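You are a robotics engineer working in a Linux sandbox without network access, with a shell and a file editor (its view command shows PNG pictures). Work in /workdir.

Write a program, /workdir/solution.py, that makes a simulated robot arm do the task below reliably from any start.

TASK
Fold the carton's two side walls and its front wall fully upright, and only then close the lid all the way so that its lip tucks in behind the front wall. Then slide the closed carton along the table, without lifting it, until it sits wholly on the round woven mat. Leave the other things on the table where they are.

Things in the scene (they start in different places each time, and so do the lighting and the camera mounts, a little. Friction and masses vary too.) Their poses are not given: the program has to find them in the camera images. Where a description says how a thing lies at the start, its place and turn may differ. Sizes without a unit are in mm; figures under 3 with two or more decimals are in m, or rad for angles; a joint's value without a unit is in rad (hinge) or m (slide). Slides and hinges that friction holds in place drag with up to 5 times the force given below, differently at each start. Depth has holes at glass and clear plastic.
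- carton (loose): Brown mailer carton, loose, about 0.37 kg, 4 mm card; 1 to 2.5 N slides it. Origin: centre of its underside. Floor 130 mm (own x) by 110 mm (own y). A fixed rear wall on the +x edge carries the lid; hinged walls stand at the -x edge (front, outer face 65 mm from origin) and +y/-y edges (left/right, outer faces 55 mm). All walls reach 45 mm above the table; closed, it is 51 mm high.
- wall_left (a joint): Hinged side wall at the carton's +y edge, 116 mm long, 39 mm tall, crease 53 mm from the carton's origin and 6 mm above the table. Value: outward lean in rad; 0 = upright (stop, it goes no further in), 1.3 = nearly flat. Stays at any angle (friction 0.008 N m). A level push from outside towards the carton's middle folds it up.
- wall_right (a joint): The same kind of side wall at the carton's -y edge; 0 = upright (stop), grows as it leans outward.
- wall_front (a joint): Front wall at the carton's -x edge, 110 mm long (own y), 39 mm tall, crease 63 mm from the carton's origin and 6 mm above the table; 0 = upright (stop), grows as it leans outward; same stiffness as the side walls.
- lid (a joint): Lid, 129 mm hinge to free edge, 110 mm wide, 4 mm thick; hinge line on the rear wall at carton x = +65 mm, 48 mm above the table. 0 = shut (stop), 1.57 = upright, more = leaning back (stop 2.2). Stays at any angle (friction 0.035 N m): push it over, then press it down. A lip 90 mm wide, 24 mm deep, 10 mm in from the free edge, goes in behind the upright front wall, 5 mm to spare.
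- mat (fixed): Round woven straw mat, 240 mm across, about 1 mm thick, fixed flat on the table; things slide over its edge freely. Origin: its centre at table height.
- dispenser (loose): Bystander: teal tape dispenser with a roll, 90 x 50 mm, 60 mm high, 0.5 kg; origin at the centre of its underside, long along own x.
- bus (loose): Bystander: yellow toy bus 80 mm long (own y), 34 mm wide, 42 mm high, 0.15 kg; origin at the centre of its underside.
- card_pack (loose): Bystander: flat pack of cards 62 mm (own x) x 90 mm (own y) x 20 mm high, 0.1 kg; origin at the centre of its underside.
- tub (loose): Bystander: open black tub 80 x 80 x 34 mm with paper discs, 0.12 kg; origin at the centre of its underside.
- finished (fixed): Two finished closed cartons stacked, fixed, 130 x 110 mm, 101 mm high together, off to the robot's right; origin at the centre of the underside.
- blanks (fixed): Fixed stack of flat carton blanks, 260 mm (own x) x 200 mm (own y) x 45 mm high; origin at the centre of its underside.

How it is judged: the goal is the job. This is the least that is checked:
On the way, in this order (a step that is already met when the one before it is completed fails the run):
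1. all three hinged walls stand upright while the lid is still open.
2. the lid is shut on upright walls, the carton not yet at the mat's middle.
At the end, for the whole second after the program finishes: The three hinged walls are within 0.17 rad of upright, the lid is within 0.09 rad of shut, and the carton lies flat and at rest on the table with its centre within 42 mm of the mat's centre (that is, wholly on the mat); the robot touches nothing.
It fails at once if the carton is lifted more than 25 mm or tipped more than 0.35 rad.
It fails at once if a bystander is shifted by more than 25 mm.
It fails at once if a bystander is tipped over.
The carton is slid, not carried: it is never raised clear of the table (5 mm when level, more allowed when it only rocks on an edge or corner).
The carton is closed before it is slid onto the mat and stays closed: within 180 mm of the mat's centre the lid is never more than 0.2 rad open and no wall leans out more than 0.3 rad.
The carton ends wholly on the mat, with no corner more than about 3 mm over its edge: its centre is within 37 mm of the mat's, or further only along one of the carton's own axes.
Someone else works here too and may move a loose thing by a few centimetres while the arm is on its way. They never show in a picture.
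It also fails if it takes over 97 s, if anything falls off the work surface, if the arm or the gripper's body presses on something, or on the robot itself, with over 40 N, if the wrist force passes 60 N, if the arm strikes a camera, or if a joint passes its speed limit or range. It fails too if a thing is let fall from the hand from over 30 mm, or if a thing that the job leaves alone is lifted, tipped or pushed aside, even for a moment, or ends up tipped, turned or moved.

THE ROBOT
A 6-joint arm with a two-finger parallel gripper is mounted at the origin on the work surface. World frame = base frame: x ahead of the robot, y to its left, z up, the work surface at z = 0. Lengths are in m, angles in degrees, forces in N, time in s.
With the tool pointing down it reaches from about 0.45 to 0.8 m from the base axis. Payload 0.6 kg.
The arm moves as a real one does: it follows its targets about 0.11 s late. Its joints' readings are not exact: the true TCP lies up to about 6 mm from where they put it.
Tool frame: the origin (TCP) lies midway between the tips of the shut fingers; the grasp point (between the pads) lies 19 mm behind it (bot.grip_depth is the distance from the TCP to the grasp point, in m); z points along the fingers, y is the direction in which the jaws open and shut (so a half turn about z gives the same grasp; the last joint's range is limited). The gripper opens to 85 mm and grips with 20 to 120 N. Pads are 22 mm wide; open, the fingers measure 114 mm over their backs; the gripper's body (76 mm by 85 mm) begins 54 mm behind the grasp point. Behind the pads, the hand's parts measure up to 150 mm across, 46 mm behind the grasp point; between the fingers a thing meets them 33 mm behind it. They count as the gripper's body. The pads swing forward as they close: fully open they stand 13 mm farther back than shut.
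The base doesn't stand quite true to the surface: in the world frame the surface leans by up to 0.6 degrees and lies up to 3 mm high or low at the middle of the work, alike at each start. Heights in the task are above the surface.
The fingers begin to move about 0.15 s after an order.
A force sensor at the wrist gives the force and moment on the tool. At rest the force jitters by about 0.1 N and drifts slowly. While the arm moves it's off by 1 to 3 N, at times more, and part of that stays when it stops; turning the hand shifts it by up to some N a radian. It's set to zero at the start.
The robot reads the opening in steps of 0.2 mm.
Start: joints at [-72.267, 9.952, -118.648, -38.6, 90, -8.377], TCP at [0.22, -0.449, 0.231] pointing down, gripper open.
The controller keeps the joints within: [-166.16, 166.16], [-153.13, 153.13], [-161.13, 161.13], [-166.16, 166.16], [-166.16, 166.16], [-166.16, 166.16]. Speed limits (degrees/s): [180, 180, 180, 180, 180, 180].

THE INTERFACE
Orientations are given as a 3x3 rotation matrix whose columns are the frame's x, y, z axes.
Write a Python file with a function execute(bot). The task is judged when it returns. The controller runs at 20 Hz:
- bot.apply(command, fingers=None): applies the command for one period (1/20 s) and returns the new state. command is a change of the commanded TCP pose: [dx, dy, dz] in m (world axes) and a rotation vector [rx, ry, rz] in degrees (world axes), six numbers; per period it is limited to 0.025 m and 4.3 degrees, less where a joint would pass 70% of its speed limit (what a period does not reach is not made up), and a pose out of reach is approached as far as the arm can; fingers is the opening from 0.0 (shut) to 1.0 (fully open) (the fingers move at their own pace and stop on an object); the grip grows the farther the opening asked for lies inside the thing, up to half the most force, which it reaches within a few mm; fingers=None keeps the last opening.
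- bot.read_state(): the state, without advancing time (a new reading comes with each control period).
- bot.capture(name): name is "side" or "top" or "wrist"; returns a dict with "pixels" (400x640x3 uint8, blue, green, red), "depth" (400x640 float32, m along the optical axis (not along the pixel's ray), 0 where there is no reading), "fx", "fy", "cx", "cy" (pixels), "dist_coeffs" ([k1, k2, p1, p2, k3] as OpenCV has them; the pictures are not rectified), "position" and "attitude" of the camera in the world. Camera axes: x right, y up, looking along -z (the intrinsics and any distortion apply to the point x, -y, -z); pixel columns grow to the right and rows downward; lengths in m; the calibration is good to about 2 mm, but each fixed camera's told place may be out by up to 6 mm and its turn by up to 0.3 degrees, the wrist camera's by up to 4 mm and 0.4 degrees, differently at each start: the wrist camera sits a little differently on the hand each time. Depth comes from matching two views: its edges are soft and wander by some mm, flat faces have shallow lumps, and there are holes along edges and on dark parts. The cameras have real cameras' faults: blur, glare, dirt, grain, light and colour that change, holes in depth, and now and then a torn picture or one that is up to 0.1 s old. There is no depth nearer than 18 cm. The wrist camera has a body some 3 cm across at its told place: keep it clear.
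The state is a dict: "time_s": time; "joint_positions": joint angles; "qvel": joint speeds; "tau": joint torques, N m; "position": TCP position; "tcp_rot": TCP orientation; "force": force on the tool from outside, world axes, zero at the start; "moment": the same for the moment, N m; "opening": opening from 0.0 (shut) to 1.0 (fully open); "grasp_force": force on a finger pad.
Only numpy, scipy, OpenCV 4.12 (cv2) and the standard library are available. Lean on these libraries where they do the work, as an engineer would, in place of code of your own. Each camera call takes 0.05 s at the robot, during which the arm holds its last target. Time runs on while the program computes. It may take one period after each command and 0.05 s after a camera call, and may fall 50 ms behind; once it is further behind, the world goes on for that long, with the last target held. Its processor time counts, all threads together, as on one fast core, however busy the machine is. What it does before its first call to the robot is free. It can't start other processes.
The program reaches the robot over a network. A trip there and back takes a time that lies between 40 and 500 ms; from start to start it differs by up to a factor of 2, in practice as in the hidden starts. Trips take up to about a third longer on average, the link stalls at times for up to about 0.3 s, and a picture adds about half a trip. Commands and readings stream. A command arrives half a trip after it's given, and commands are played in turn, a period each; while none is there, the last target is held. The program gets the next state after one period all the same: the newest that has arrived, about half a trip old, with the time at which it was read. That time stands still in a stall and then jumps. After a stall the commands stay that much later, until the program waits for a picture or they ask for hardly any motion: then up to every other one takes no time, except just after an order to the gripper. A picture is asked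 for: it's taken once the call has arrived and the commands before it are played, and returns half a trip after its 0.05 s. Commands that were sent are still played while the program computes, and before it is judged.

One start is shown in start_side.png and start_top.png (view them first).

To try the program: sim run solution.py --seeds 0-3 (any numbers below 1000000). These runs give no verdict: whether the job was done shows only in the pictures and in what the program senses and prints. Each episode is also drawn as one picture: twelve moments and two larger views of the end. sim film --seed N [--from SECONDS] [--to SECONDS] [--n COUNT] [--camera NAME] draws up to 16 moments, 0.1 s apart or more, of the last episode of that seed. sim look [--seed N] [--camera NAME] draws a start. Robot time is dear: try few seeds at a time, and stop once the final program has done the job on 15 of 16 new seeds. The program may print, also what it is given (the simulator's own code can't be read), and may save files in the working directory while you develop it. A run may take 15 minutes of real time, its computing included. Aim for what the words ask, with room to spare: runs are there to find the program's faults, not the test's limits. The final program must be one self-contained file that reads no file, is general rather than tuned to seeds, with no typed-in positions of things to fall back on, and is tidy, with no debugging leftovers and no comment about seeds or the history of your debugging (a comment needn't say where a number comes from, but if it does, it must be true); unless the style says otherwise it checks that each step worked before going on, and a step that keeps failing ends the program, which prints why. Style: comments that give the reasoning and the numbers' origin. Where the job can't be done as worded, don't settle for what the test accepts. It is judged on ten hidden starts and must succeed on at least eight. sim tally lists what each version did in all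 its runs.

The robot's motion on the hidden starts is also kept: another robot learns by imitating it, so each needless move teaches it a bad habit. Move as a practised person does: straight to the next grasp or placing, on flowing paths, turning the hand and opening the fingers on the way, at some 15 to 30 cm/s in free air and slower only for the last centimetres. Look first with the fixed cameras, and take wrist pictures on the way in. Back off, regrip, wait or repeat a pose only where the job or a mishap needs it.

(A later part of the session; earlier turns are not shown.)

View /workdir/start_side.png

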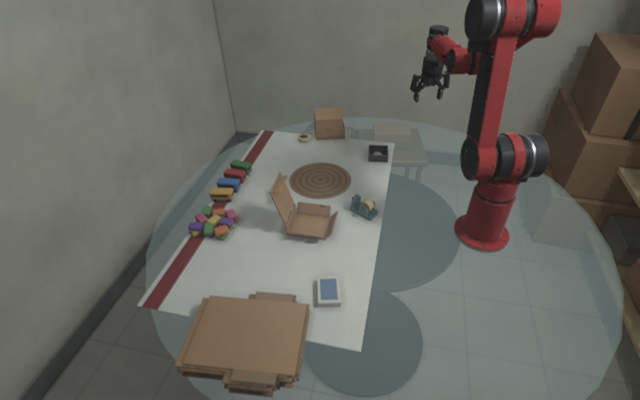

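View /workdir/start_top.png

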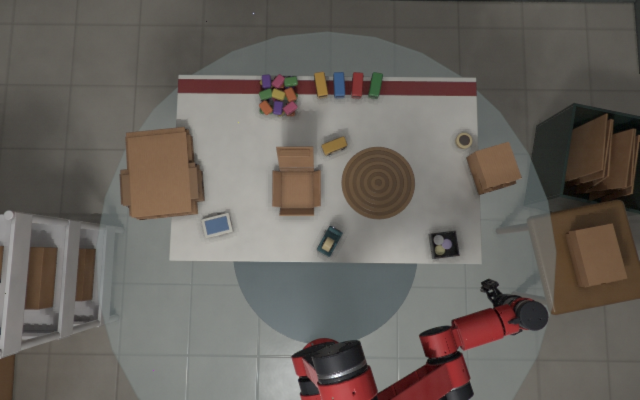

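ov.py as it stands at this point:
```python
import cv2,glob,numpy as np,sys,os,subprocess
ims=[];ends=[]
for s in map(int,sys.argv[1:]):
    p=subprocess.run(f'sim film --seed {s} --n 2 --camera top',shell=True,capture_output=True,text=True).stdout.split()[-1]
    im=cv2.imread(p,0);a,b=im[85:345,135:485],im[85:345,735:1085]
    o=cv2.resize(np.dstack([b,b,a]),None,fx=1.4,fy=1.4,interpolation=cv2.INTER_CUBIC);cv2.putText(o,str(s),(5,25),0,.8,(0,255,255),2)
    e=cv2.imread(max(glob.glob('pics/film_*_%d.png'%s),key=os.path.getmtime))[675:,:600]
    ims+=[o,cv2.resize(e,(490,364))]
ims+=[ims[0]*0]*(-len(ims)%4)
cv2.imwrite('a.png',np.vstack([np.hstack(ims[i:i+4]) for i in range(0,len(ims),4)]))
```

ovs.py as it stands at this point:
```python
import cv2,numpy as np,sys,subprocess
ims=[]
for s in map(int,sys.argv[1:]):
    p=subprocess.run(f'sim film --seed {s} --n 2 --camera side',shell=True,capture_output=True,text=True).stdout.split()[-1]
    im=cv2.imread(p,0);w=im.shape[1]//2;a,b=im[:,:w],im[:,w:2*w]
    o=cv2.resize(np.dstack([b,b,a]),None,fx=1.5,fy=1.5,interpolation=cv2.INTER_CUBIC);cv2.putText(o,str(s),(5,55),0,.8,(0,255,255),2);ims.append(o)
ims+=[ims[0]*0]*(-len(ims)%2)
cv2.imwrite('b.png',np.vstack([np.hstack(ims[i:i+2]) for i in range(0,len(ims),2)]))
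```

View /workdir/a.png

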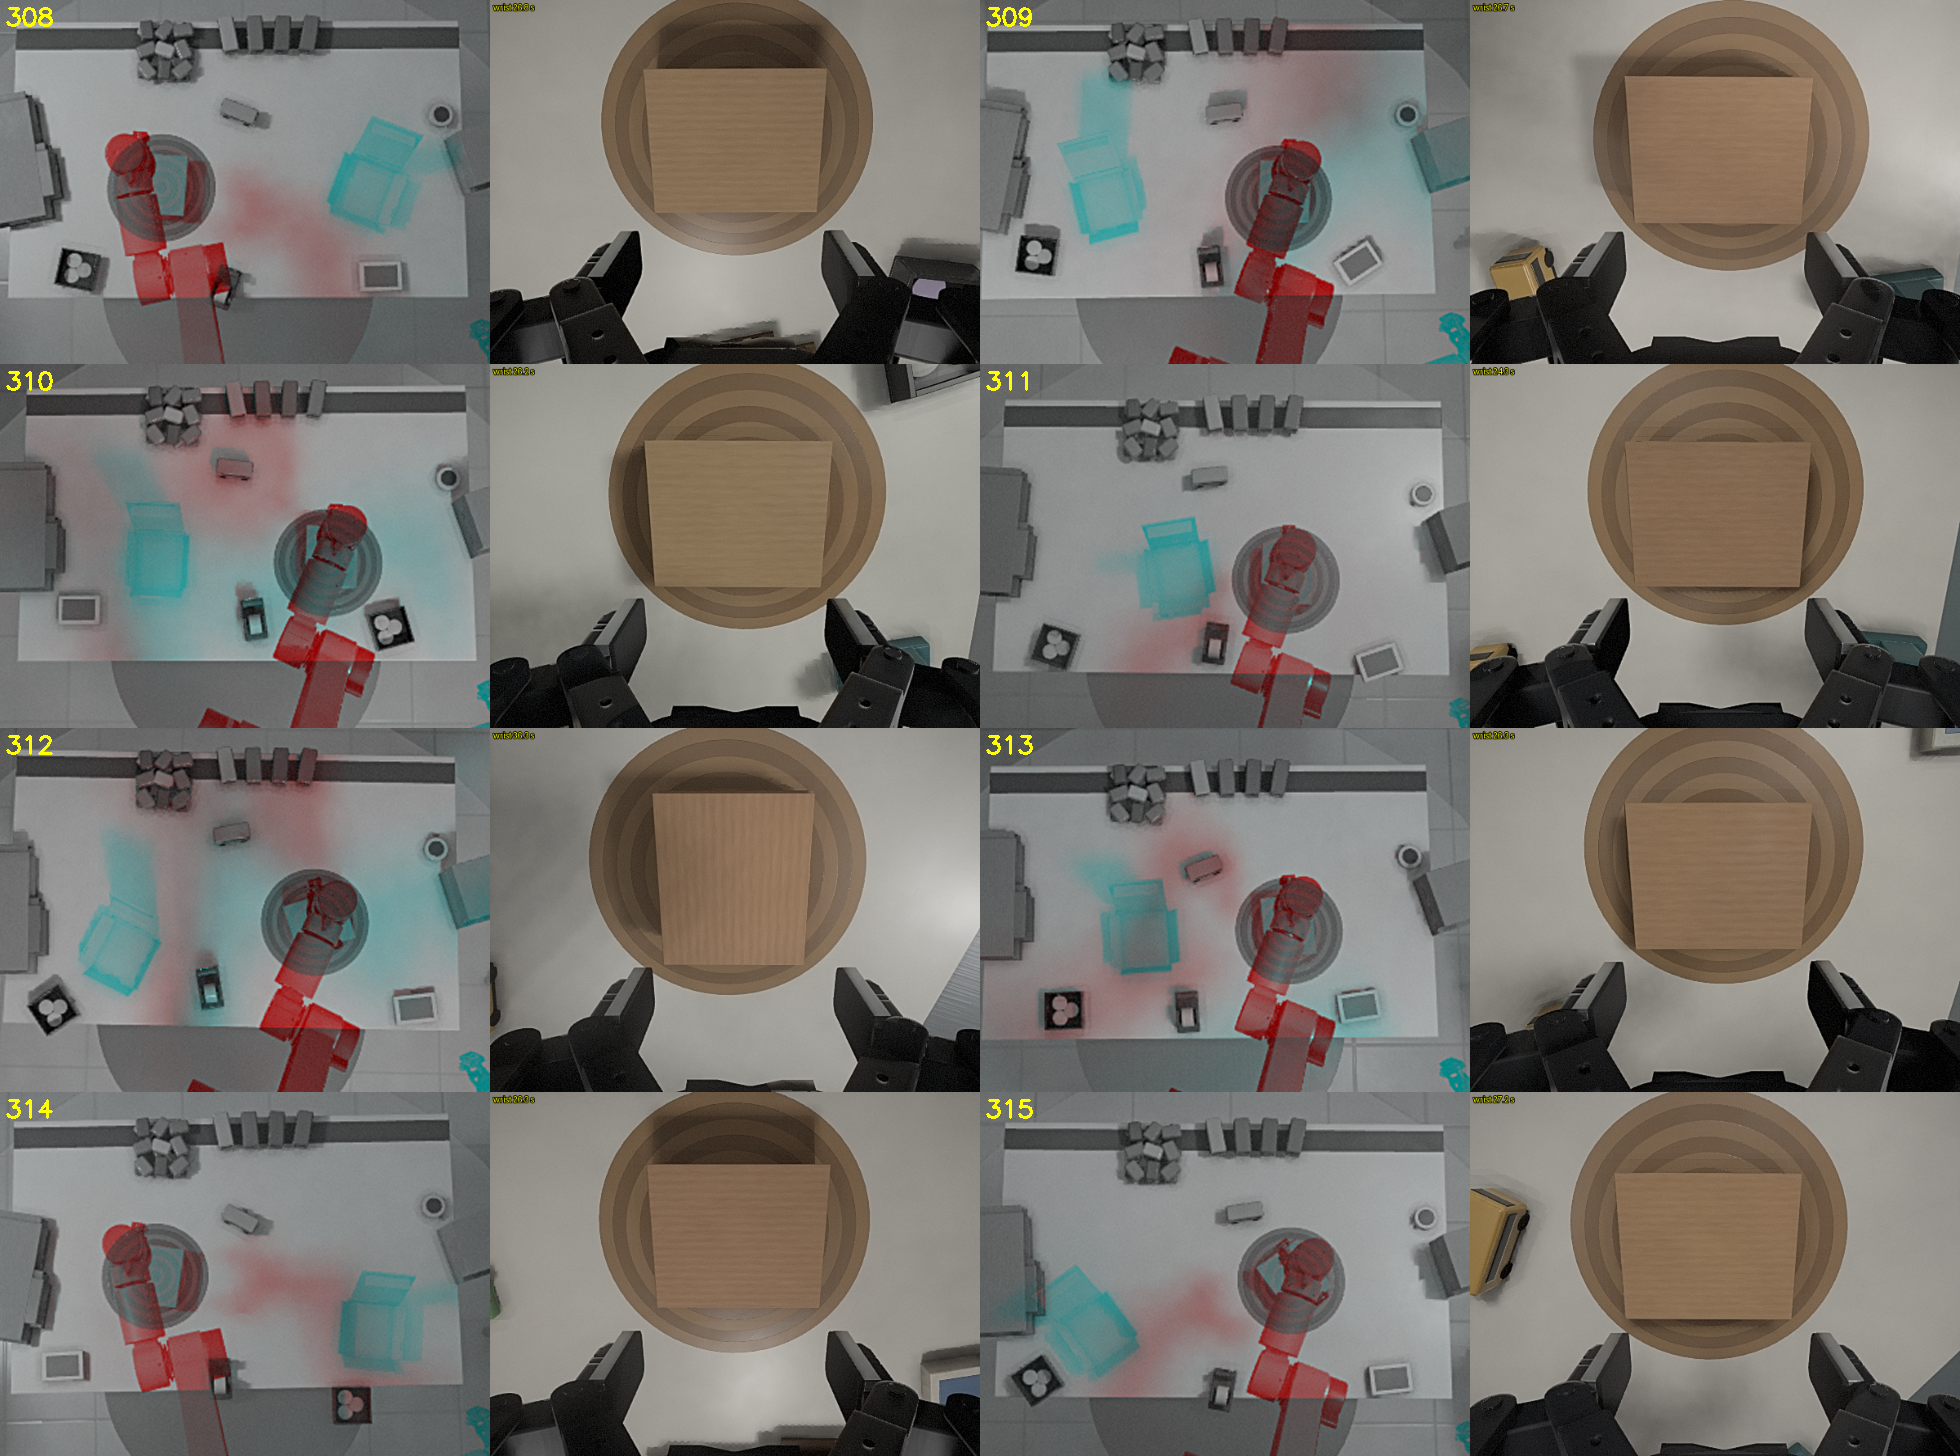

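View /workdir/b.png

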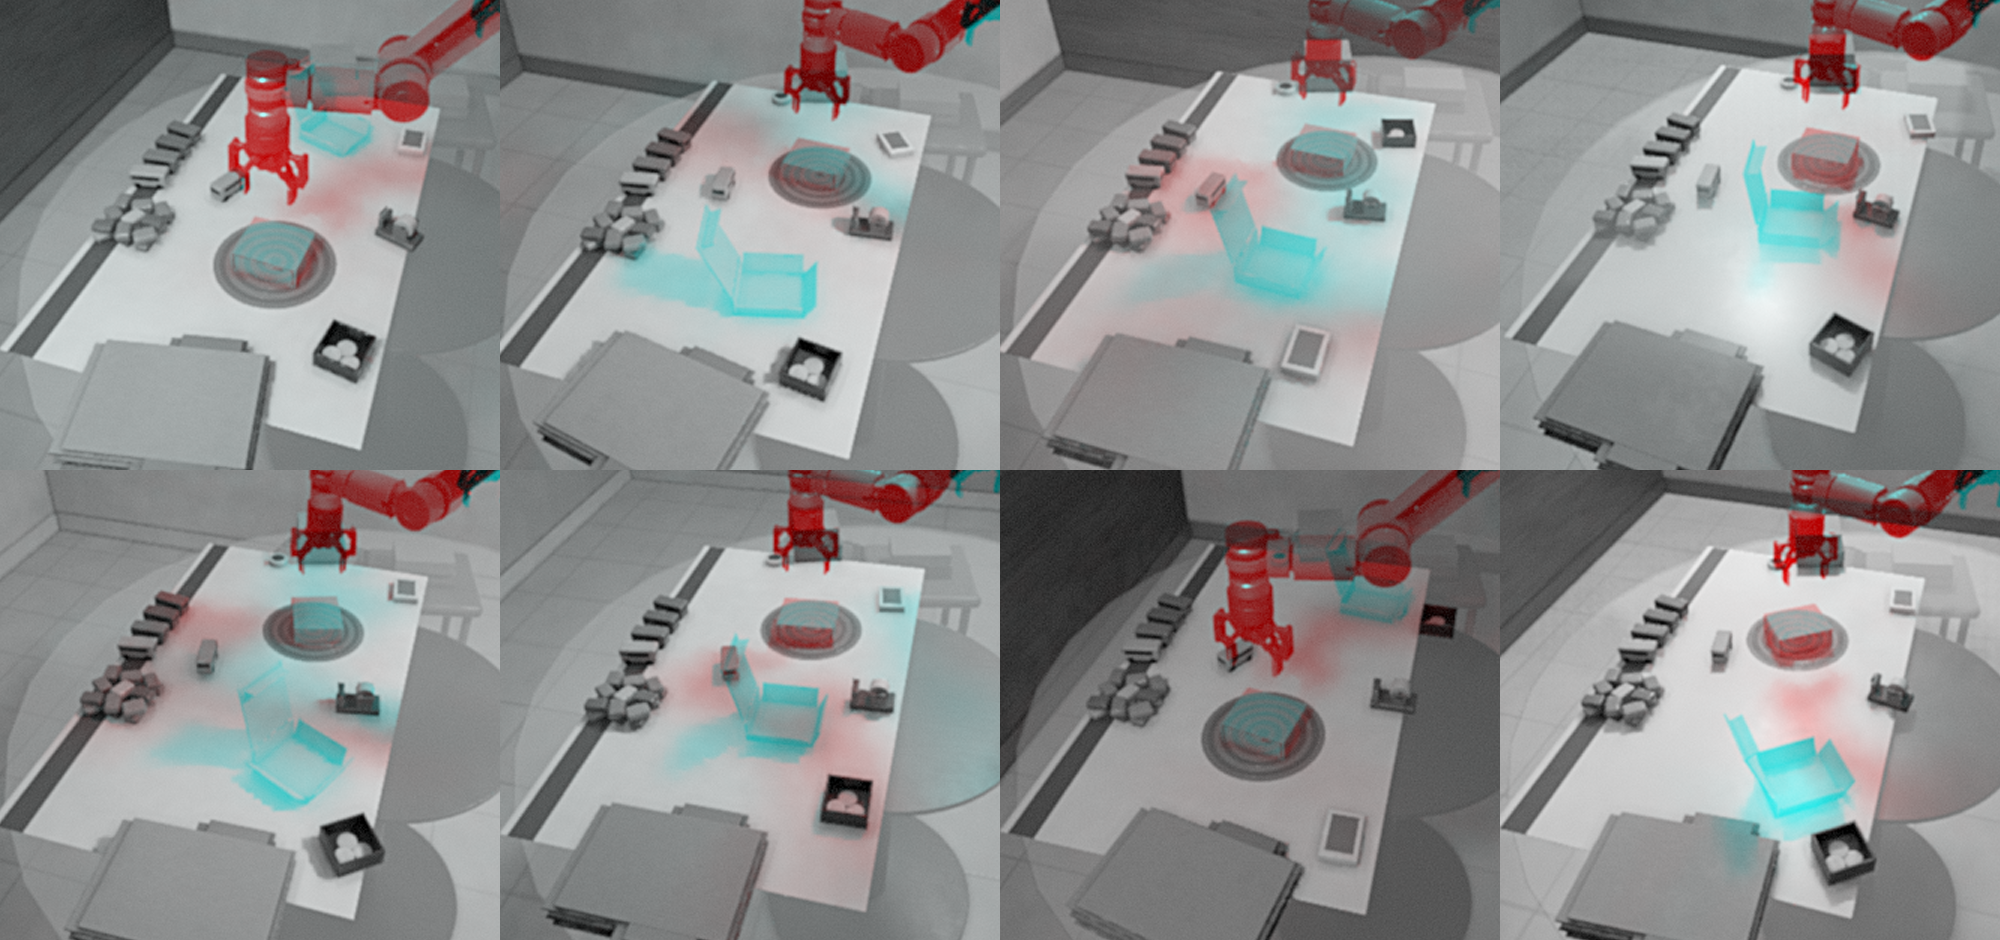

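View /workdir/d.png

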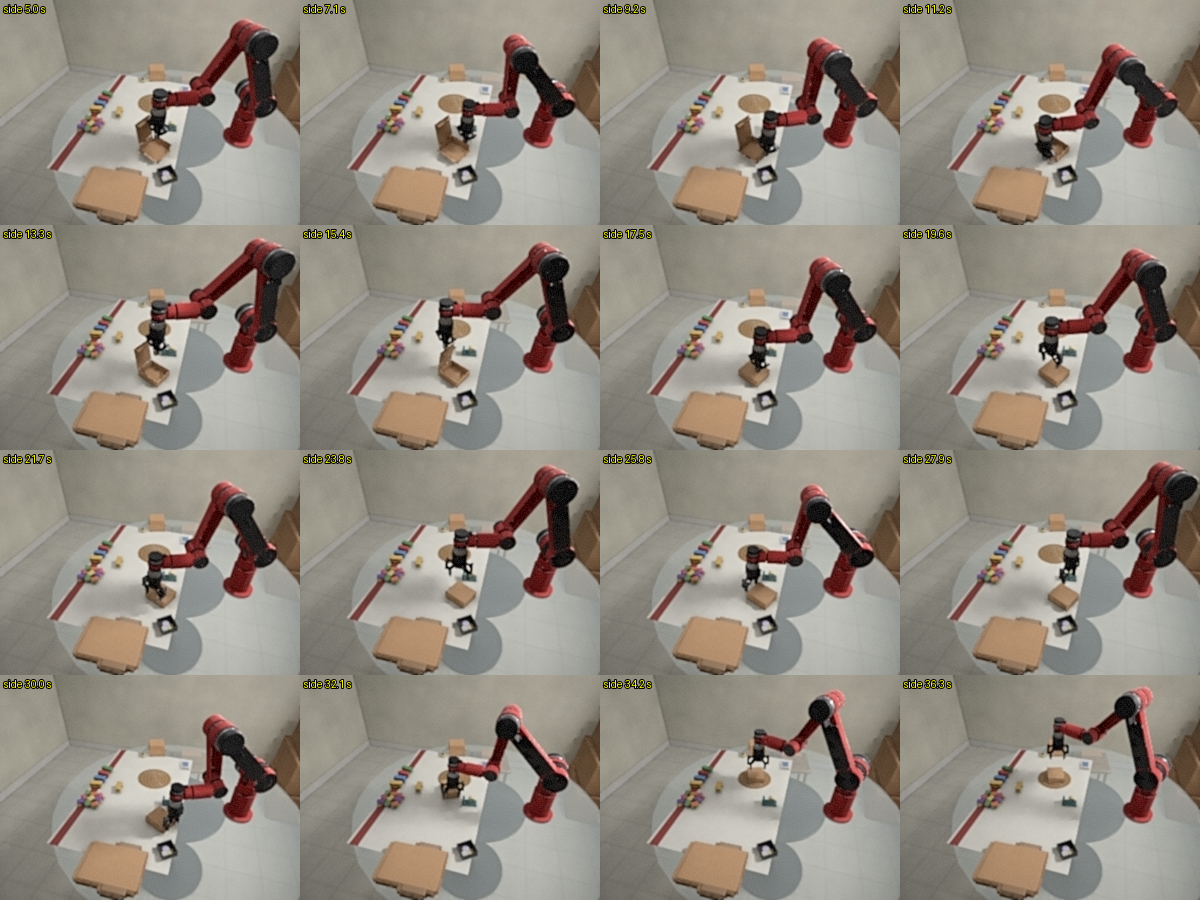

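```bash
cd /workdir && sed -n 219,285p solution.py; grep -n -i "seed\|pickle\|open(\|TODO" solution.py; sim tally | tail -15
```

```text


def fit_carton(view, guess, noise):
    """Fit the model to a view whose depth is good to `noise`; None if it does not fit.

    Depth alone pulls the guess in from some centimetres away. The outline against the table,
    which is sharper and counts threefold, then settles the pose and the joints.
    """
    lower = np.r_[[-np.inf] * 4, [-0.15] * 3, -0.15]
    upper = np.r_[[np.inf] * 4, [1.4] * 3, 2.3]
    scale = np.array([0.01, 0.01, 0.01, 0.1, 0.3, 0.3, 0.3, 0.1])
    guess = np.clip(guess, lower + 0.01, upper - 0.01)
    guess[2] = view.table_z(guess[:3])
    shut = guess[LID] < 0.3
    held = 100 if shut else 0    # a shut lid hides the walls: they stay as guessed
    raised = view.valid & (view.height > 0.015)
    raised[raised] = surface_distance(panels(guess), view.points[raised]) < 0.06
    if shut and raised.any():    # it is one large patch then; much smaller ones are neighbours
        patches = ndimage.label(raised)[0]
        sizes = np.bincount(patches[raised])
        raised &= sizes[patches] > 0.3 * sizes.max()
    # Colour tells the carton from most neighbours, unless glare has washed most of it out.
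    card = raised & view.brown
    points = view.points[card if card.sum() > 0.5 * raised.sum() else raised]
    if len(points) < 50:
        return None
    points = thin(points, 1500)
    # No table shows through a shut carton, so rays that reach the table must miss the model.
    bare = view.points[view.valid & (view.height < 0.008)]
    bare = thin(bare[np.linalg.norm(bare - guess[:3], axis=1) < 0.15], 3000) - view.eye
    missing = bare[:500 if shut else 0]

    def solve(start, points, rays, spread, stiffness):
        def residuals(change):
            carton = start + change * scale
            boxes = panels(carton)
            data = np.r_[surface_distance(boxes, points),
                         np.minimum(outline_distance(boxes, view.eye, missing), 0),
                         3 * outline_distance(boxes, view.eye, rays)] / spread
            # A Cauchy loss on the data only, so that other things nearby cannot pull the fit.
            return np.r_[np.sign(data) * np.sqrt(np.log1p(data ** 2)),
                         (carton - guess) / scale * stiffness]
        # Starting from zero change, the solver's first step is one `scale` long at most.
        bounds = (np.array([lower, upper]) - start) / scale
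        return start + scale * least_squares(residuals, np.zeros(8), bounds=bounds, method="dogbox",
                                             ftol=2e-3, max_nfev=15).x

    # The stiffnesses tie each value to the guess; the height, taken from the table, most firmly.
    carton = solve(guess, points[:300], view.outline[:0], 0.008,
                   [0.1, 0.1, 30, 0.1, *[held + 3] * 3, 0.5])
    for gate, spread in ((0.012, 3 * noise), (0.005, noise)):
        boxes = panels(carton)
        near = thin(points[surface_distance(boxes, points) < gate + 2 * noise], 300)
        rim = thin(view.outline, 3000)
        rim = thin(rim[np.abs(outline_distance(boxes, view.eye, rim)) < gate], 300)
        carton = solve(carton, near, rim, spread, [0.1, 0.1, 15, 0.1, *[held + 0.5] * 3, 0.2])
    error = np.abs(surface_distance(panels(carton), points))
    error = error[error < 0.025]
    if len(error) < 50 or np.mean(error < 3 * noise) < 0.7 or carton[LID] < -0.08:
        return None
    # Measured on shut cartons: good fits cover none of the table's rays, bad ones 40 or more.
    covered = np.sum(outline_distance(panels(carton), view.eye, bare) < -0.006)
    return None if carton[LID] < 0.3 and covered > 12 else carton


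def find_carton(views):
    """The open lid is the only thing in the work space over 125 mm; its plane gives the pose."""
versions 1-5: 26 runs
version 6, dbg.py: 1 runs, on seeds 11; peak wrist force 12 N, highest fall 0 mm, largest shift of a thing to be left alone 66 mm
version 7, dbgf.py: 2 runs, on seeds 14-15; peak wrist force 14 N, highest fall 0 mm, largest shift of a thing to be left alone 0 mm
version 8, solution.py: 16 runs, on seeds 100-115; peak wrist force 30 N, highest fall 0 mm, largest shift of a thing to be left alone 71 mm
version 9, dbg.py: 3 runs, on seeds 108,112,115; peak wrist force 30 N, highest fall 0 mm, largest shift of a thing to be left alone 71 mm
version 10, dbg.py: 4 runs, on seeds 11,13,112,115; peak wrist force 20 N, highest fall 1 mm, largest shift of a thing to be left alone 3 mm
version 11, dbg.py: 2 runs, on seeds 13,112; peak wrist force 19 N, highest fall 1 mm, largest shift of a thing to be left alone 4 mm
version 12, solution.py: 16 runs, on seeds 200-215; peak wrist force 19 N, highest fall 0 mm, largest shift of a thing to be left alone 60 mm
version 13, dbg.py: 1 runs, on seeds 205; peak wrist force 17 N, highest fall 0 mm, largest shift of a thing to be left alone 0 mm
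version 14, dbgl.py: 1 runs, on seeds 205; peak wrist force 17 N, highest fall 0 mm, largest shift of a thing to be left alone 0 mm
version 15, dbgm.py: 1 runs, on seeds 205; peak wrist force 17 N, highest fall 0 mm, largest shift of a thing to be left alone 0 mm
version 16, dbgm.py: 1 runs, on seeds 205; peak wrist force 17 N, highest fall 0 mm, largest shift of a thing to be left alone 0 mm
version 17, solution.py as it stands: 17 runs, on seeds 205,300-315; peak wrist force 22 N, highest fall 0 mm, largest shift of a thing to be left alone 0 mm
```

```bash
cd /workdir && sim tally | head -20 | cut -c1-200; python3 ov.py 13 112; python3 ovs.py 13 112
```

View /workdir/a.png

View /workdir/b.png

```text
versions 1-5: 26 runs
version 6, dbg.py: 1 runs, on seeds 11; peak wrist force 12 N, highest fall 0 mm, largest shift of a thing to be left alone 66 mm
version 7, dbgf.py: 2 runs, on seeds 14-15; peak wrist force 14 N, highest fall 0 mm, largest shift of a thing to be left alone 0 mm
version 8, solution.py: 16 runs, on seeds 100-115; peak wrist force 30 N, highest fall 0 mm, largest shift of a thing to be left alone 71 mm
version 9, dbg.py: 3 runs, on seeds 108,112,115; peak wrist force 30 N, highest fall 0 mm, largest shift of a thing to be left alone 71 mm
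version 10, dbg.py: 4 runs, on seeds 11,13,112,115; peak wrist force 20 N, highest fall 1 mm, largest shift of a thing to be left alone 3 mm
version 11, dbg.py: 2 runs, on seeds 13,112; peak wrist force 19 N, highest fall 1 mm, largest shift of a thing to be left alone 4 mm
version 12, solution.py: 16 runs, on seeds 200-215; peak wrist force 19 N, highest fall 0 mm, largest shift of a thing to be left alone 60 mm
version 13, dbg.py: 1 runs, on seeds 205; peak wrist force 17 N, highest fall 0 mm, largest shift of a thing to be left alone 0 mm
version 14, dbgl.py: 1 runs, on seeds 205; peak wrist force 17 N, highest fall 0 mm, largest shift of a thing to be left alone 0 mm
version 15, dbgm.py: 1 runs, on seeds 205; peak wrist force 17 N, highest fall 0 mm, largest shift of a thing to be left alone 0 mm
version 16, dbgm.py: 1 runs, on seeds 205; peak wrist force 17 N, highest fall 0 mm, largest shift of a thing to be left alone 0 mm
version 17, solution.py as it stands: 17 runs, on seeds 205,300-315; peak wrist force 22 N, highest fall 0 mm, largest shift of a thing to be left alone 0 mm
```

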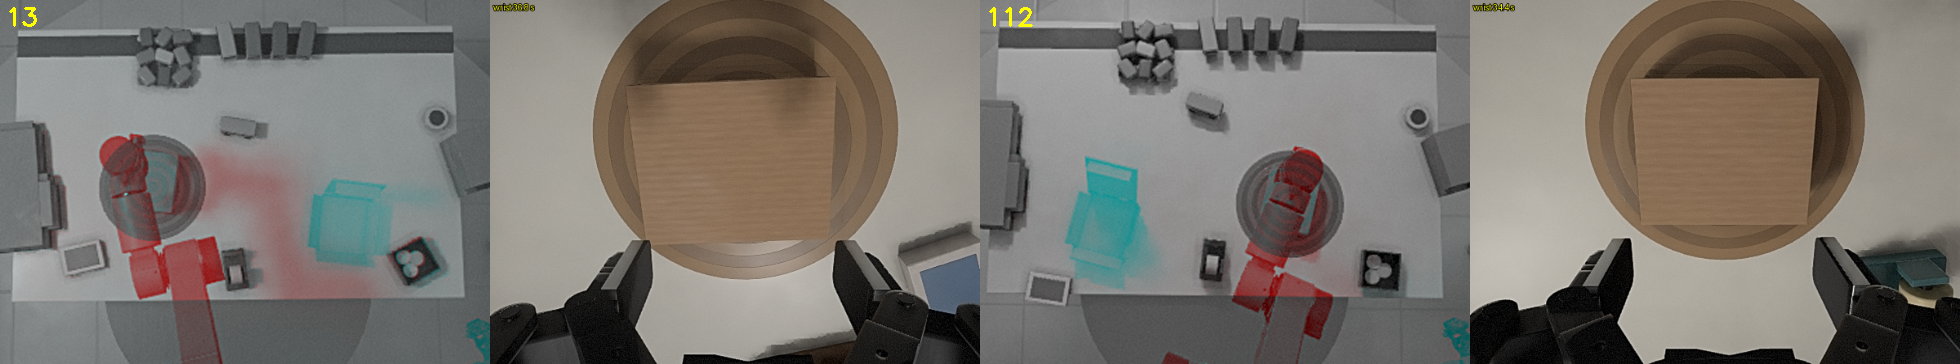

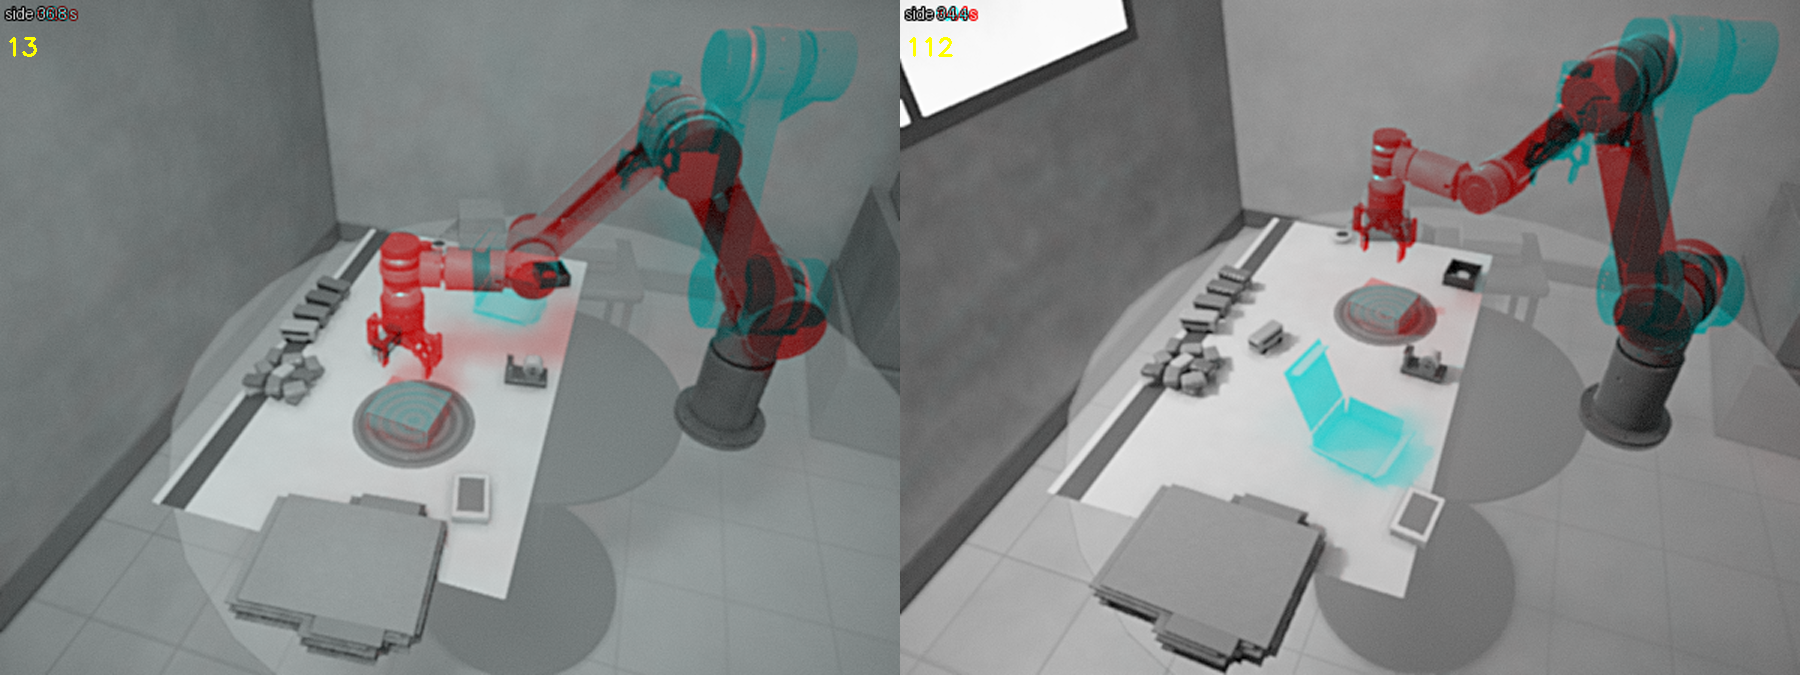

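```bash
cd /workdir && cat solution.py hook.py > dbg.py; sim run dbg.py --seeds 13; sim tally | tail -2; cat lg.py rv.py
```

```text
seed 13: ran (33.26 s, 0.34 s of it while the program computed)
  peaks (forces smoothed over 0.04 s; joint_speed as a share of its limit): {'wrist_N': 19.13, 'joint_speed': 0.42}; upsets: ['carton was moved 32 mm at 1.8 s']
  printed:
    t0.0 [ 0.487 -0.233  0.002 -0.124  0.658  0.371  0.597  1.635] d mm [ 4.5 -2.1  2. ] yaw 0.036
      mat (array([0.579, 0.194]), np.float32(0.86175))
    t3.2 [ 0.461 -0.259  0.    -0.125  0.627  0.432  0.626  1.668] d mm [-23.2 -28.3   0.2] yaw -0.001
    t11.6 [ 0.468 -0.261 -0.001 -0.125 -0.017  0.009  0.037  1.637] d mm [ 1.3  0.6 -1.4] yaw -0.000
      press None from 0.0517 to 0.0475 read 0.0499
    t17.2 [ 0.465 -0.261 -0.    -0.127 -0.017  0.009  0.037  0.004] d mm [-2.3 -0.2  1.1] yaw -0.002
      push [-1. -0. -0.] [ 0.544 -0.247 -0.127]
    t22.8 [ 0.543 -0.252 -0.001 -0.124 -0.017  0.009  0.037  0.014] d mm [-1.  -5.5 -0.6] yaw 0.003
      mat (array([0.47 , 0.181]), np.float32(0.10410792))
      push [-0. -1. -0.] [ 0.579  0.194 -0.124]
    t30.9 [ 0.574  0.193 -0.005 -0.161 -0.017  0.009  0.037  0.009] d mm [-5.1 -2.1 -4. ] yaw -0.037
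      mat (array([0.566, 0.193]), np.float32(0.8253148))
    done: the closed carton is 8 mm from the mat's centre
    /workdir/data/r1799220708788.pkl
seed 13 drawn, picture: /workdir/pics/film_92_13.png
1 run
version 17, solution.py as it stands: 17 runs, on seeds 205,300-315; peak wrist force 22 N, highest fall 0 mm, largest shift of a thing to be left alone 0 mm
version 18, dbg.py: 1 runs, on seeds 13; peak wrist force 19 N, highest fall 1 mm, largest shift of a thing to be left alone 4 mm
from dv import *
import sys
L=pickle.load(open(sys.argv[1],'rb'));p=L['log'][0][2]['position'].copy()
for i,(c,f,s) in enumerate(L['log']):
    p=p+c[:3]
    if float(sys.argv[2])<s['time_s']<float(sys.argv[3]) and i%int(sys.argv[4])==0:print('%.2f'%s['time_s'],(p*1000).round(1),(s['position']*1000).round(1),'v%.0f'%(np.linalg.norm(c[:3])*2e4),s['force'].round(1),'%.2f'%s['opening'])
from dv import *
import sys
rows=[]
fs=sorted(glob.glob('data/r*.pkl'))
fs=fs[-int(sys.argv[1]):] if sys.argv[1].isdigit() else sys.argv[1:]
for f in fs:
    L=pickle.load(open(f,'rb'));r=[]
    for i,g,q in L['fits']:
        n,c,_=L['shots'][i]
        if n=='wrist':r.append(draw(V(c,n),q))
    r=(r+[r[0]*0]*4)[:4]
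    cv2.putText(r[0],f[-10:],(5,20),0,.7,(0,0,255),2)
    rows.append(np.hstack(r))
cv2.imwrite('a.png',cv2.resize(np.vstack(rows),None,fx=.78,fy=.78,interpolation=cv2.INTER_AREA))
```

```bash
cd /workdir && export OMP_NUM_THREADS=1; python3 rv.py 1; python3 lg.py data/r1799220708788.pkl 3 31 4 | awk '1' ; cp $(sim film --seed 13 --from 8 --to 11.5 --n 12 --camera wrist | tail -1 | awk '{print $NF}') d.png
```

View /workdir/a.png

View /workdir/d.png

```text
3.12 [ 440.6 -202.5  125.1] [ 439.1 -205.9  129.2] v0 [ 0.1  0.4 -0.1] 0.00
3.67 [ 441.4 -200.4  122.5] [ 441.1 -203.8  126.3] v44 [0.4 0.2 0.2] 0.00
3.90 [ 446.9 -185.6  104.6] [ 441.6 -203.2  125.6] v163 [ 0.3 -0.2  0.4] 0.00
4.11 [ 453.9 -167.1   80.7] [ 445.7 -192.9  113.1] v137 [ 0.1 -0.1  0.1] 0.00
4.31 [ 457.1 -158.6   58. ] [ 452.2 -174.8   90.7] v117 [0.6 0.1 0.2] 0.00
4.50 [ 457.4 -157.6   33.5] [ 456.9 -162.5   69. ] v119 [0.5 0.3 0.1] 0.00
4.71 [ 456.6 -163.9   24.2] [ 458.  -158.5   44.1] v54 [-0.3  0.2  0.2] 0.00
4.89 [ 455.3 -174.9   28.4] [ 456.9 -159.5   26.3] v60 [ 0.5  0.7 -0.9] 0.00
5.11 [ 453.8 -186.3   30.7] [ 456.5 -171.2   27.1] v60 [0.3 1.1 0.3] 0.00
5.29 [ 452.7 -195.2   30.4] [ 455.3 -181.9   31.6] v23 [0.4 1.2 0.6] 0.00
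5.51 [ 453.2 -191.5   47. ] [ 453.9 -193.6   31.8] v118 [0.2 2.  1.1] -0.00
5.70 [ 449.3 -190.2   64. ] [ 452.6 -195.3   38.1] v81 [ 0.4  0.  -0.9] 0.00
5.90 [ 434.  -198.7   70.4] [ 453.  -192.3   59.1] v117 [-0.1  0.6  0.8] 0.00
6.11 [ 402.9 -218.8   70.6] [ 442.  -195.8   70.4] v220 [1.1 1.1 0.3] 0.00
6.31 [ 374.6 -237.1   70.4] [ 417.  -211.1   71.4] v126 [0.9 0.9 0.1] 0.00
6.51 [ 360.4 -246.2   65. ] [ 384.3 -232.3   71.3] v82 [ 0.  -0.2 -0.4] 0.00
6.71 [ 354.8 -249.8   49. ] [ 366.4 -245.    70.1] v102 [-0.1 -0.   0.5] 0.00
6.78 [ 355.6 -250.1   27.5] [ 361.9 -247.7   66.8] v79 [ 0.5 -0.1  0.2] 0.00
7.11 [ 365.2 -251.3   25.1] [ 355.8 -251.6   43.1] v59 [1.2 0.2 1.6] 0.00
7.31 [ 375.9 -252.6   30. ] [ 356.8 -251.2   26.7] v60 [ 0.1  0.3 -0.5] 0.00
7.47 [ 387.7 -254.1   30.2] [ 365.3 -252.7   26.2] v60 [-2.1  0.4  2.5] -0.00
7.68 [ 391.7 -254.6   33.9] [ 377.7 -254.1   31.4] v57 [-0.4  0.7  1.1] -0.00
7.89 [ 387.1 -254.5   54.3] [ 389.  -255.4   31.4] v101 [-2.1  0.6  1.5] -0.00
8.09 [ 388.8 -263.    67.9] [ 391.5 -255.    37.2] v86 [ 0.5  0.  -0.4] 0.00
8.30 [ 400.1 -284.3   70.6] [ 388.4 -256.2   58.5] v162 [ 0.3  1.2 -0. ] 0.00
8.51 [ 420.3 -320.2   70.6] [ 391.4 -266.8   70. ] v198 [-0.1  0.9  0.3] 0.00
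8.70 [ 432.8 -342.6   68.5] [ 404.2 -290.4   72. ] v95 [0.2 0.5 0.3] 0.00
8.88 [ 438.3 -352.3   57. ] [ 421.8 -322.1   71.9] v82 [ 0.1 -0.4  0.3] 0.00
9.09 [ 438.9 -353.2   35.4] [ 433.9 -343.9   68.6] v108 [ 0.2 -0.1  0.3] 0.00
9.30 [ 439.9 -345.5   28.4] [ 438.7 -352.8   54.2] v57 [ 0.3 -0.1  0.1] 0.00
9.50 [ 441.3 -334.1   30.9] [ 438.2 -352.5   32.8] v59 [-0.7  0.9  3.1] -0.00
9.69 [ 442.6 -324.1   30.1] [ 441.6 -347.9   32. ] v31 [ 0.5 -2.5  5.4] -0.00
9.90 [ 442.4 -325.4   45.6] [ 441.4 -332.8   30.7] v121 [0.3 0.  0.3] 0.00
10.07 [ 442.  -328.7   73.2] [ 442.3 -325.4   31. ] v140 [-0.1 -0.1 -1.1] 0.00
10.30 [ 441.6 -330.6   98.1] [ 442.7 -326.2   51.5] v111 [-0.1  0.2  0.1] 0.00
10.49 [ 441.7 -324.   117.3] [ 442.4 -329.2   78.1] v98 [ 0.5 -0.2  0.8] 0.00
10.70 [ 442.1 -307.1  133.1] [ 441.8 -330.1  103.2] v141 [0.6 0.6 0.6] 0.00
10.88 [ 443.1 -272.8  158.5] [ 442.3 -324.   120.7] v254 [0.2 0.  0.4] 0.00
11.09 [ 444.1 -237.6  184.5] [ 442.2 -303.5  136.9] v176 [-0.1  0.2 -0.1] 0.00
11.30 [ 444.5 -221.4  196.5] [ 443.6 -266.2  164.9] v55 [0.7 1.1 1. ] 0.00
11.51 [ 444.6 -219.9  197.6] [ 444.8 -233.7  189.8] v0 [0.  1.  0.2] 0.00
12.03 [ 445.6 -220.4  197.6] [ 444.5 -221.   198. ] v19 [0.4 0.1 0.1] 0.00
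12.23 [ 462.1 -227.6  197.5] [ 444.9 -221.   198.2] v135 [-0.   0.5 -0. ] 0.00
12.43 [ 500.3 -244.2  197.5] [ 453.6 -224.7  198.9] v248 [-0.6  1.  -0. ] 0.00
12.62 [ 539.2 -261.1  197.4] [ 481.7 -237.   198.4] v169 [-0.4  0.7  0.3] 0.00
12.83 [ 558.2 -269.3  194.5] [ 525.2 -256.   197.4] v81 [ 1.3  0.4 -0.2] 0.00
13.03 [ 564.4 -272.   179.7] [ 551.8 -267.5  196. ] v101 [ 0.5 -0.2  0.9] 0.00
13.22 [ 560.5 -271.6  164.7] [ 562.6 -272.1  187.2] v57 [0.6 0.2 0.5] 0.00
13.40 [ 543.3 -269.4  163.1] [ 564.1 -272.9  171.7] v119 [ 0.7 -0.4 -0.2] 0.00
13.51 [ 516.5 -266.   157.2] [ 560.2 -271.4  164.9] v140 [ 0.3  0.  -0.4] 0.00
13.82 [ 491.7 -262.9  144.8] [ 538.2 -269.7  163.6] v140 [ 0.6 -0.   0.3] -0.00
14.02 [ 470.8 -260.3  126.5] [ 524.1 -268.2  161. ] v140 [1.5 0.2 1.3] -0.00
14.23 [ 455.4 -258.3  103.3] [ 497.1 -265.1  149.4] v140 [0.7 0.4 0.8] -0.00
14.43 [ 446.9 -257.3   76.8] [ 476.1 -262.9  133.4] v140 [0.9 0.2 1.6] -0.00
14.62 [ 445.4 -257.1   56. ] [ 460.5 -261.2  112. ] v71 [0.8 0.4 1. ] -0.00
14.82 [ 445.6 -257.1   51.1] [ 450.9 -260.2   87.2] v2 [-0.4  0.1  1.3] 0.00
15.03 [ 445.6 -257.1   51.1] [ 447.2 -259.5   62.2] v0 [-0.1  0.3  0.5] 0.00
15.21 [ 445.6 -257.1   51.1] [ 446.8 -259.3   54. ] v0 [-0.  -0.2  0.6] 0.00
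15.43 [ 445.6 -257.1   50.5] [ 446.6 -259.    53.3] v2 [ 1.  -0.1  1. ] -0.00
15.62 [ 445.6 -257.1   49.5] [ 446.2 -258.5   52.2] v9 [ 0.7 -0.3  0.8] -0.00
15.82 [ 445.6 -257.1   48.5] [ 446.  -258.4   51.2] v3 [ 0.8 -0.   1.1] -0.00
16.02 [ 445.6 -257.1   47.2] [ 446.  -258.3   50. ] v6 [0.1 0.6 2.8] -0.00
16.20 [ 445.6 -257.1   50.4] [ 446.1 -258.4   49.8] v45 [-4.9  3.8 10.2] 0.00
16.43 [ 446.7 -256.5   72.6] [ 446.4 -258.4   49.8] v138 [-0.9  2.6  9. ] 0.02
16.62 [ 457.5 -251.1  102.4] [ 444.8 -257.2   59.3] v178 [ 0.2  0.2 -0.5] 0.35
16.80 [ 467.9 -245.9  124.7] [ 449.3 -255.    84.1] v81 [ 0.8  0.5 -0.4] 0.67
17.02 [ 469.6 -245.   128.3] [ 463.3 -248.6  115.8] v1 [0.7 0.4 0.4] 0.90
17.98 [ 469.5 -245.   128.3] [ 469.9 -246.1  129.3] v1 [-0.   0.2  0.1] 0.90
18.06 [ 466.4 -245.1  126.7] [ 469.9 -246.1  129.3] v30 [0.4 0.3 0.2] 0.90
18.37 [ 457.1 -245.5  122. ] [ 470.  -246.1  129.3] v65 [ 0.3  0.3 -0.1] 0.90
18.57 [ 443.1 -246.   115. ] [ 466.  -246.   127.3] v81 [ 0.5  0.1 -0.1] 0.90
18.77 [ 428.6 -246.6  107.8] [ 455.3 -246.6  122.2] v81 [0.3 0.1 0.3] 0.90
18.97 [ 414.1 -247.1  100.6] [ 442.1 -247.5  116.4] v81 [ 0.8 -0.5 -0.3] 0.90
19.17 [ 399.7 -247.7   93.3] [ 427.7 -248.2  109.3] v81 [-0.4  0.8  0.4] 0.90
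19.38 [ 387.5 -248.2   87.2] [ 412.9 -249.   101.9] v56 [0.8 0.8 0.8] 0.90
19.57 [ 381.  -248.4   82.1] [ 398.7 -249.7   94.8] v41 [-0.2 -0.1  0.1] 0.90
19.77 [ 377.9 -248.6   69.9] [ 387.9 -250.3   89.2] v78 [ 0.3 -0.2  0.1] 0.90
19.97 [ 377.5 -248.7   49.6] [ 382.9 -250.9   83.7] v120 [0.9 0.4 0.4] 0.90
20.18 [ 379.3 -249.    27.3] [ 380.4 -251.3   68.6] v78 [ 0.  -0.9  0.4] 0.90
20.38 [ 389.6 -249.9   23.6] [ 380.  -251.2   45.6] v60 [ 0.3 -0.1 -0.3] 0.90
20.56 [ 405.1 -247.8   22.9] [ 381.7 -251.2   28.4] v108 [ 0.6 -0.2 -0.9] 0.90
20.78 [ 433.7 -242.8   21.5] [ 394.  -251.8   25.8] v150 [-2.9  0.1  2.2] 0.90
20.98 [ 460.7 -238.1   20.1] [ 411.5 -248.7   24.1] v114 [-2.2 -0.4  1.3] 0.90
21.18 [ 466.7 -236.3   19.7] [ 440.3 -243.3   22.5] v28 [-1.7 -0.   1.2] 0.90
21.38 [ 457.5 -235.1   24.9] [ 464.5 -238.6   21.3] v61 [-1.4 -0.4  1.7] 0.90
21.51 [ 457.2 -235.1   50.4] [ 467.1 -237.3   20.9] v164 [ 1.  -0.5 -0.2] 0.90
21.78 [ 460.7 -235.5   78. ] [ 457.7 -235.7   30.6] v134 [ 0.1 -0.3 -0.4] 0.90
21.98 [ 473.4 -237.1  100.3] [ 455.9 -235.    38.8] v134 [-0.1  0.3 -1.8] 0.90
22.18 [ 497.8 -240.3  128.7] [ 457.9 -236.1   68.8] v218 [ 0.7 -0.2 -0.7] 0.90
22.38 [ 518.8 -242.9  152.9] [ 466.8 -237.3   92.6] v116 [0.3 0.3 0.9] 0.90
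22.57 [ 524.6 -243.7  159.6] [ 484.7 -239.1  114.8] v9 [-0.2  0.5 -0. ] 0.90
22.77 [ 524.7 -243.7  159.7] [ 509.4 -242.7  143.5] v0 [ 1.  -0.   0.6] 0.90
23.57 [ 524.8 -245.4  158.2] [ 524.9 -244.7  160.6] v24 [ 0.3  0.1 -0.2] 0.90
23.71 [ 525.5 -252.6  151.7] [ 525.  -244.8  160.7] v63 [ 0.4 -0.3 -0.1] 0.90
23.97 [ 526.7 -264.9  140.5] [ 525.2 -248.4  156.7] v90 [ 0.1 -0.3 -0.6] 0.90
24.18 [ 527.9 -278.3  128.4] [ 526.5 -253.8  153.2] v91 [-0.3 -0.2  0.3] 0.90
24.38 [ 529.2 -291.7  116.3] [ 527.3 -265.3  142.3] v91 [ 0.9  0.2 -0.1] 0.90
24.57 [ 530.5 -305.1  104.2] [ 528.5 -278.1  130.5] v91 [ 0.4 -0.1  0.1] 0.90
24.78 [ 531.7 -317.6   92.9] [ 529.9 -292.7  117.3] v75 [ 0.1 -0.1 -0. ] 0.90
24.98 [ 532.4 -325.1   85.6] [ 531.1 -305.5  105.6] v42 [ 0.6  0.8 -0. ] 0.90
25.18 [ 532.8 -328.8   75. ] [ 532.1 -317.9   94. ] v74 [0.1 0.1 0.4] 0.90
25.38 [ 533.  -330.    56.8] [ 533.  -326.    86.3] v102 [ 0.2 -0.2  0.1] 0.90
25.57 [ 533.2 -329.1   31.9] [ 533.8 -329.9   76.6] v116 [ 0.1 -0.1 -0.2] 0.90
25.77 [ 534.1 -321.7   22.9] [ 533.7 -331.1   59. ] v58 [0.5 0.1 0.9] 0.90
25.98 [ 535.3 -309.7   22.8] [ 532.7 -330.2   33.1] v60 [ 0.2  0.1 -0.9] 0.90
26.18 [ 536.5 -294.8   22.7] [ 534.8 -323.2   24.7] v95 [0.1 0.  0.1] 0.90
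26.38 [ 538.7 -267.5   22.4] [ 535.5 -311.4   23.9] v150 [-0.  -1.  -0.7] 0.90
26.57 [ 541.2 -237.6   22.2] [ 536.6 -296.6   23.8] v150 [ 0.2 -1.3 -1.2] 0.90
26.77 [ 543.6 -207.7   21.9] [ 539.2 -269.3   23.7] v150 [ 0.2 -1.  -0.9] 0.90
26.89 [ 546.  -177.8   21.6] [ 540.8 -251.7   23.6] v150 [ 0.5 -1.2 -0.7] 0.90
27.16 [ 548.5 -147.9   21.3] [ 544.1 -212.2   23.3] v150 [-0.2 -1.3  0.2] 0.90
27.38 [ 550.9 -118.    21.1] [ 546.7 -179.9   23. ] v150 [ 0.3 -1.4  0.6] 0.90
27.57 [553.4 -88.1  20.8] [ 549.1 -151.3   22.8] v150 [-0.1 -2.4  1. ] 0.90
27.77 [555.8 -58.2  20.5] [ 551.7 -120.2   22.5] v150 [ 0.2 -2.1  0.6] 0.90
27.98 [558.2 -28.3  20.3] [554.2 -89.   22.2] v150 [ 0.2 -2.5  2.2] 0.90
28.18 [560.7   1.6  20. ] [556.2 -60.1  21.6] v150 [-0.5 -2.6  1.2] 0.90
28.38 [563.1  31.5  19.7] [558.3 -29.9  21.4] v150 [-0.  -1.9 -0.3] 0.90
28.57 [565.6  61.4  19.5] [560.7   0.   21.1] v150 [ 0.  -1.   0.5] 0.90
28.77 [568.   91.3  19.2] [563.4  29.7  20.9] v150 [ 0.5 -2.  -0. ] 0.90
28.96 [570.3 119.5  19. ] [565.7  57.1  20.6] v123 [-0.  -1.5  0.9] 0.90
29.16 [570.9 127.4  18.9] [568.2  86.9  20.3] v22 [ 0.1 -1.9  0.9] 0.90
29.36 [569.7 118.   23.4] [570.4 115.5  20. ] v57 [ 0.2 -1.5  0.3] 0.90
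29.57 [569.6 117.5  47.3] [571.  126.4  19.8] v153 [0.4 0.4 0.3] 0.90
29.77 [570.  120.5  73.1] [569.3 117.6  22.8] v131 [0.2 0.2 0.1] 0.90
29.98 [571.7 134.   93.7] [570.2 116.6  48.8] v118 [0.1 0.9 0.5] 0.90
30.18 [575.  160.7 115.5] [569.8 119.1  74. ] v217 [-0.   0.  -0.2] 0.90
30.36 [579.3 195.1 143.1] [571.5 130.4  92.9] v188 [ 0.4 -0.4  0.2] 0.90
30.57 [581.5 212.6 157.1] [573.7 156.2 113.6] v67 [ 0.5  0.  -0.3] 0.90
30.77 [581.7 214.8 158.9] [578.8 191.8 142.7] v0 [0.3 0.1 0.4] 0.90
```

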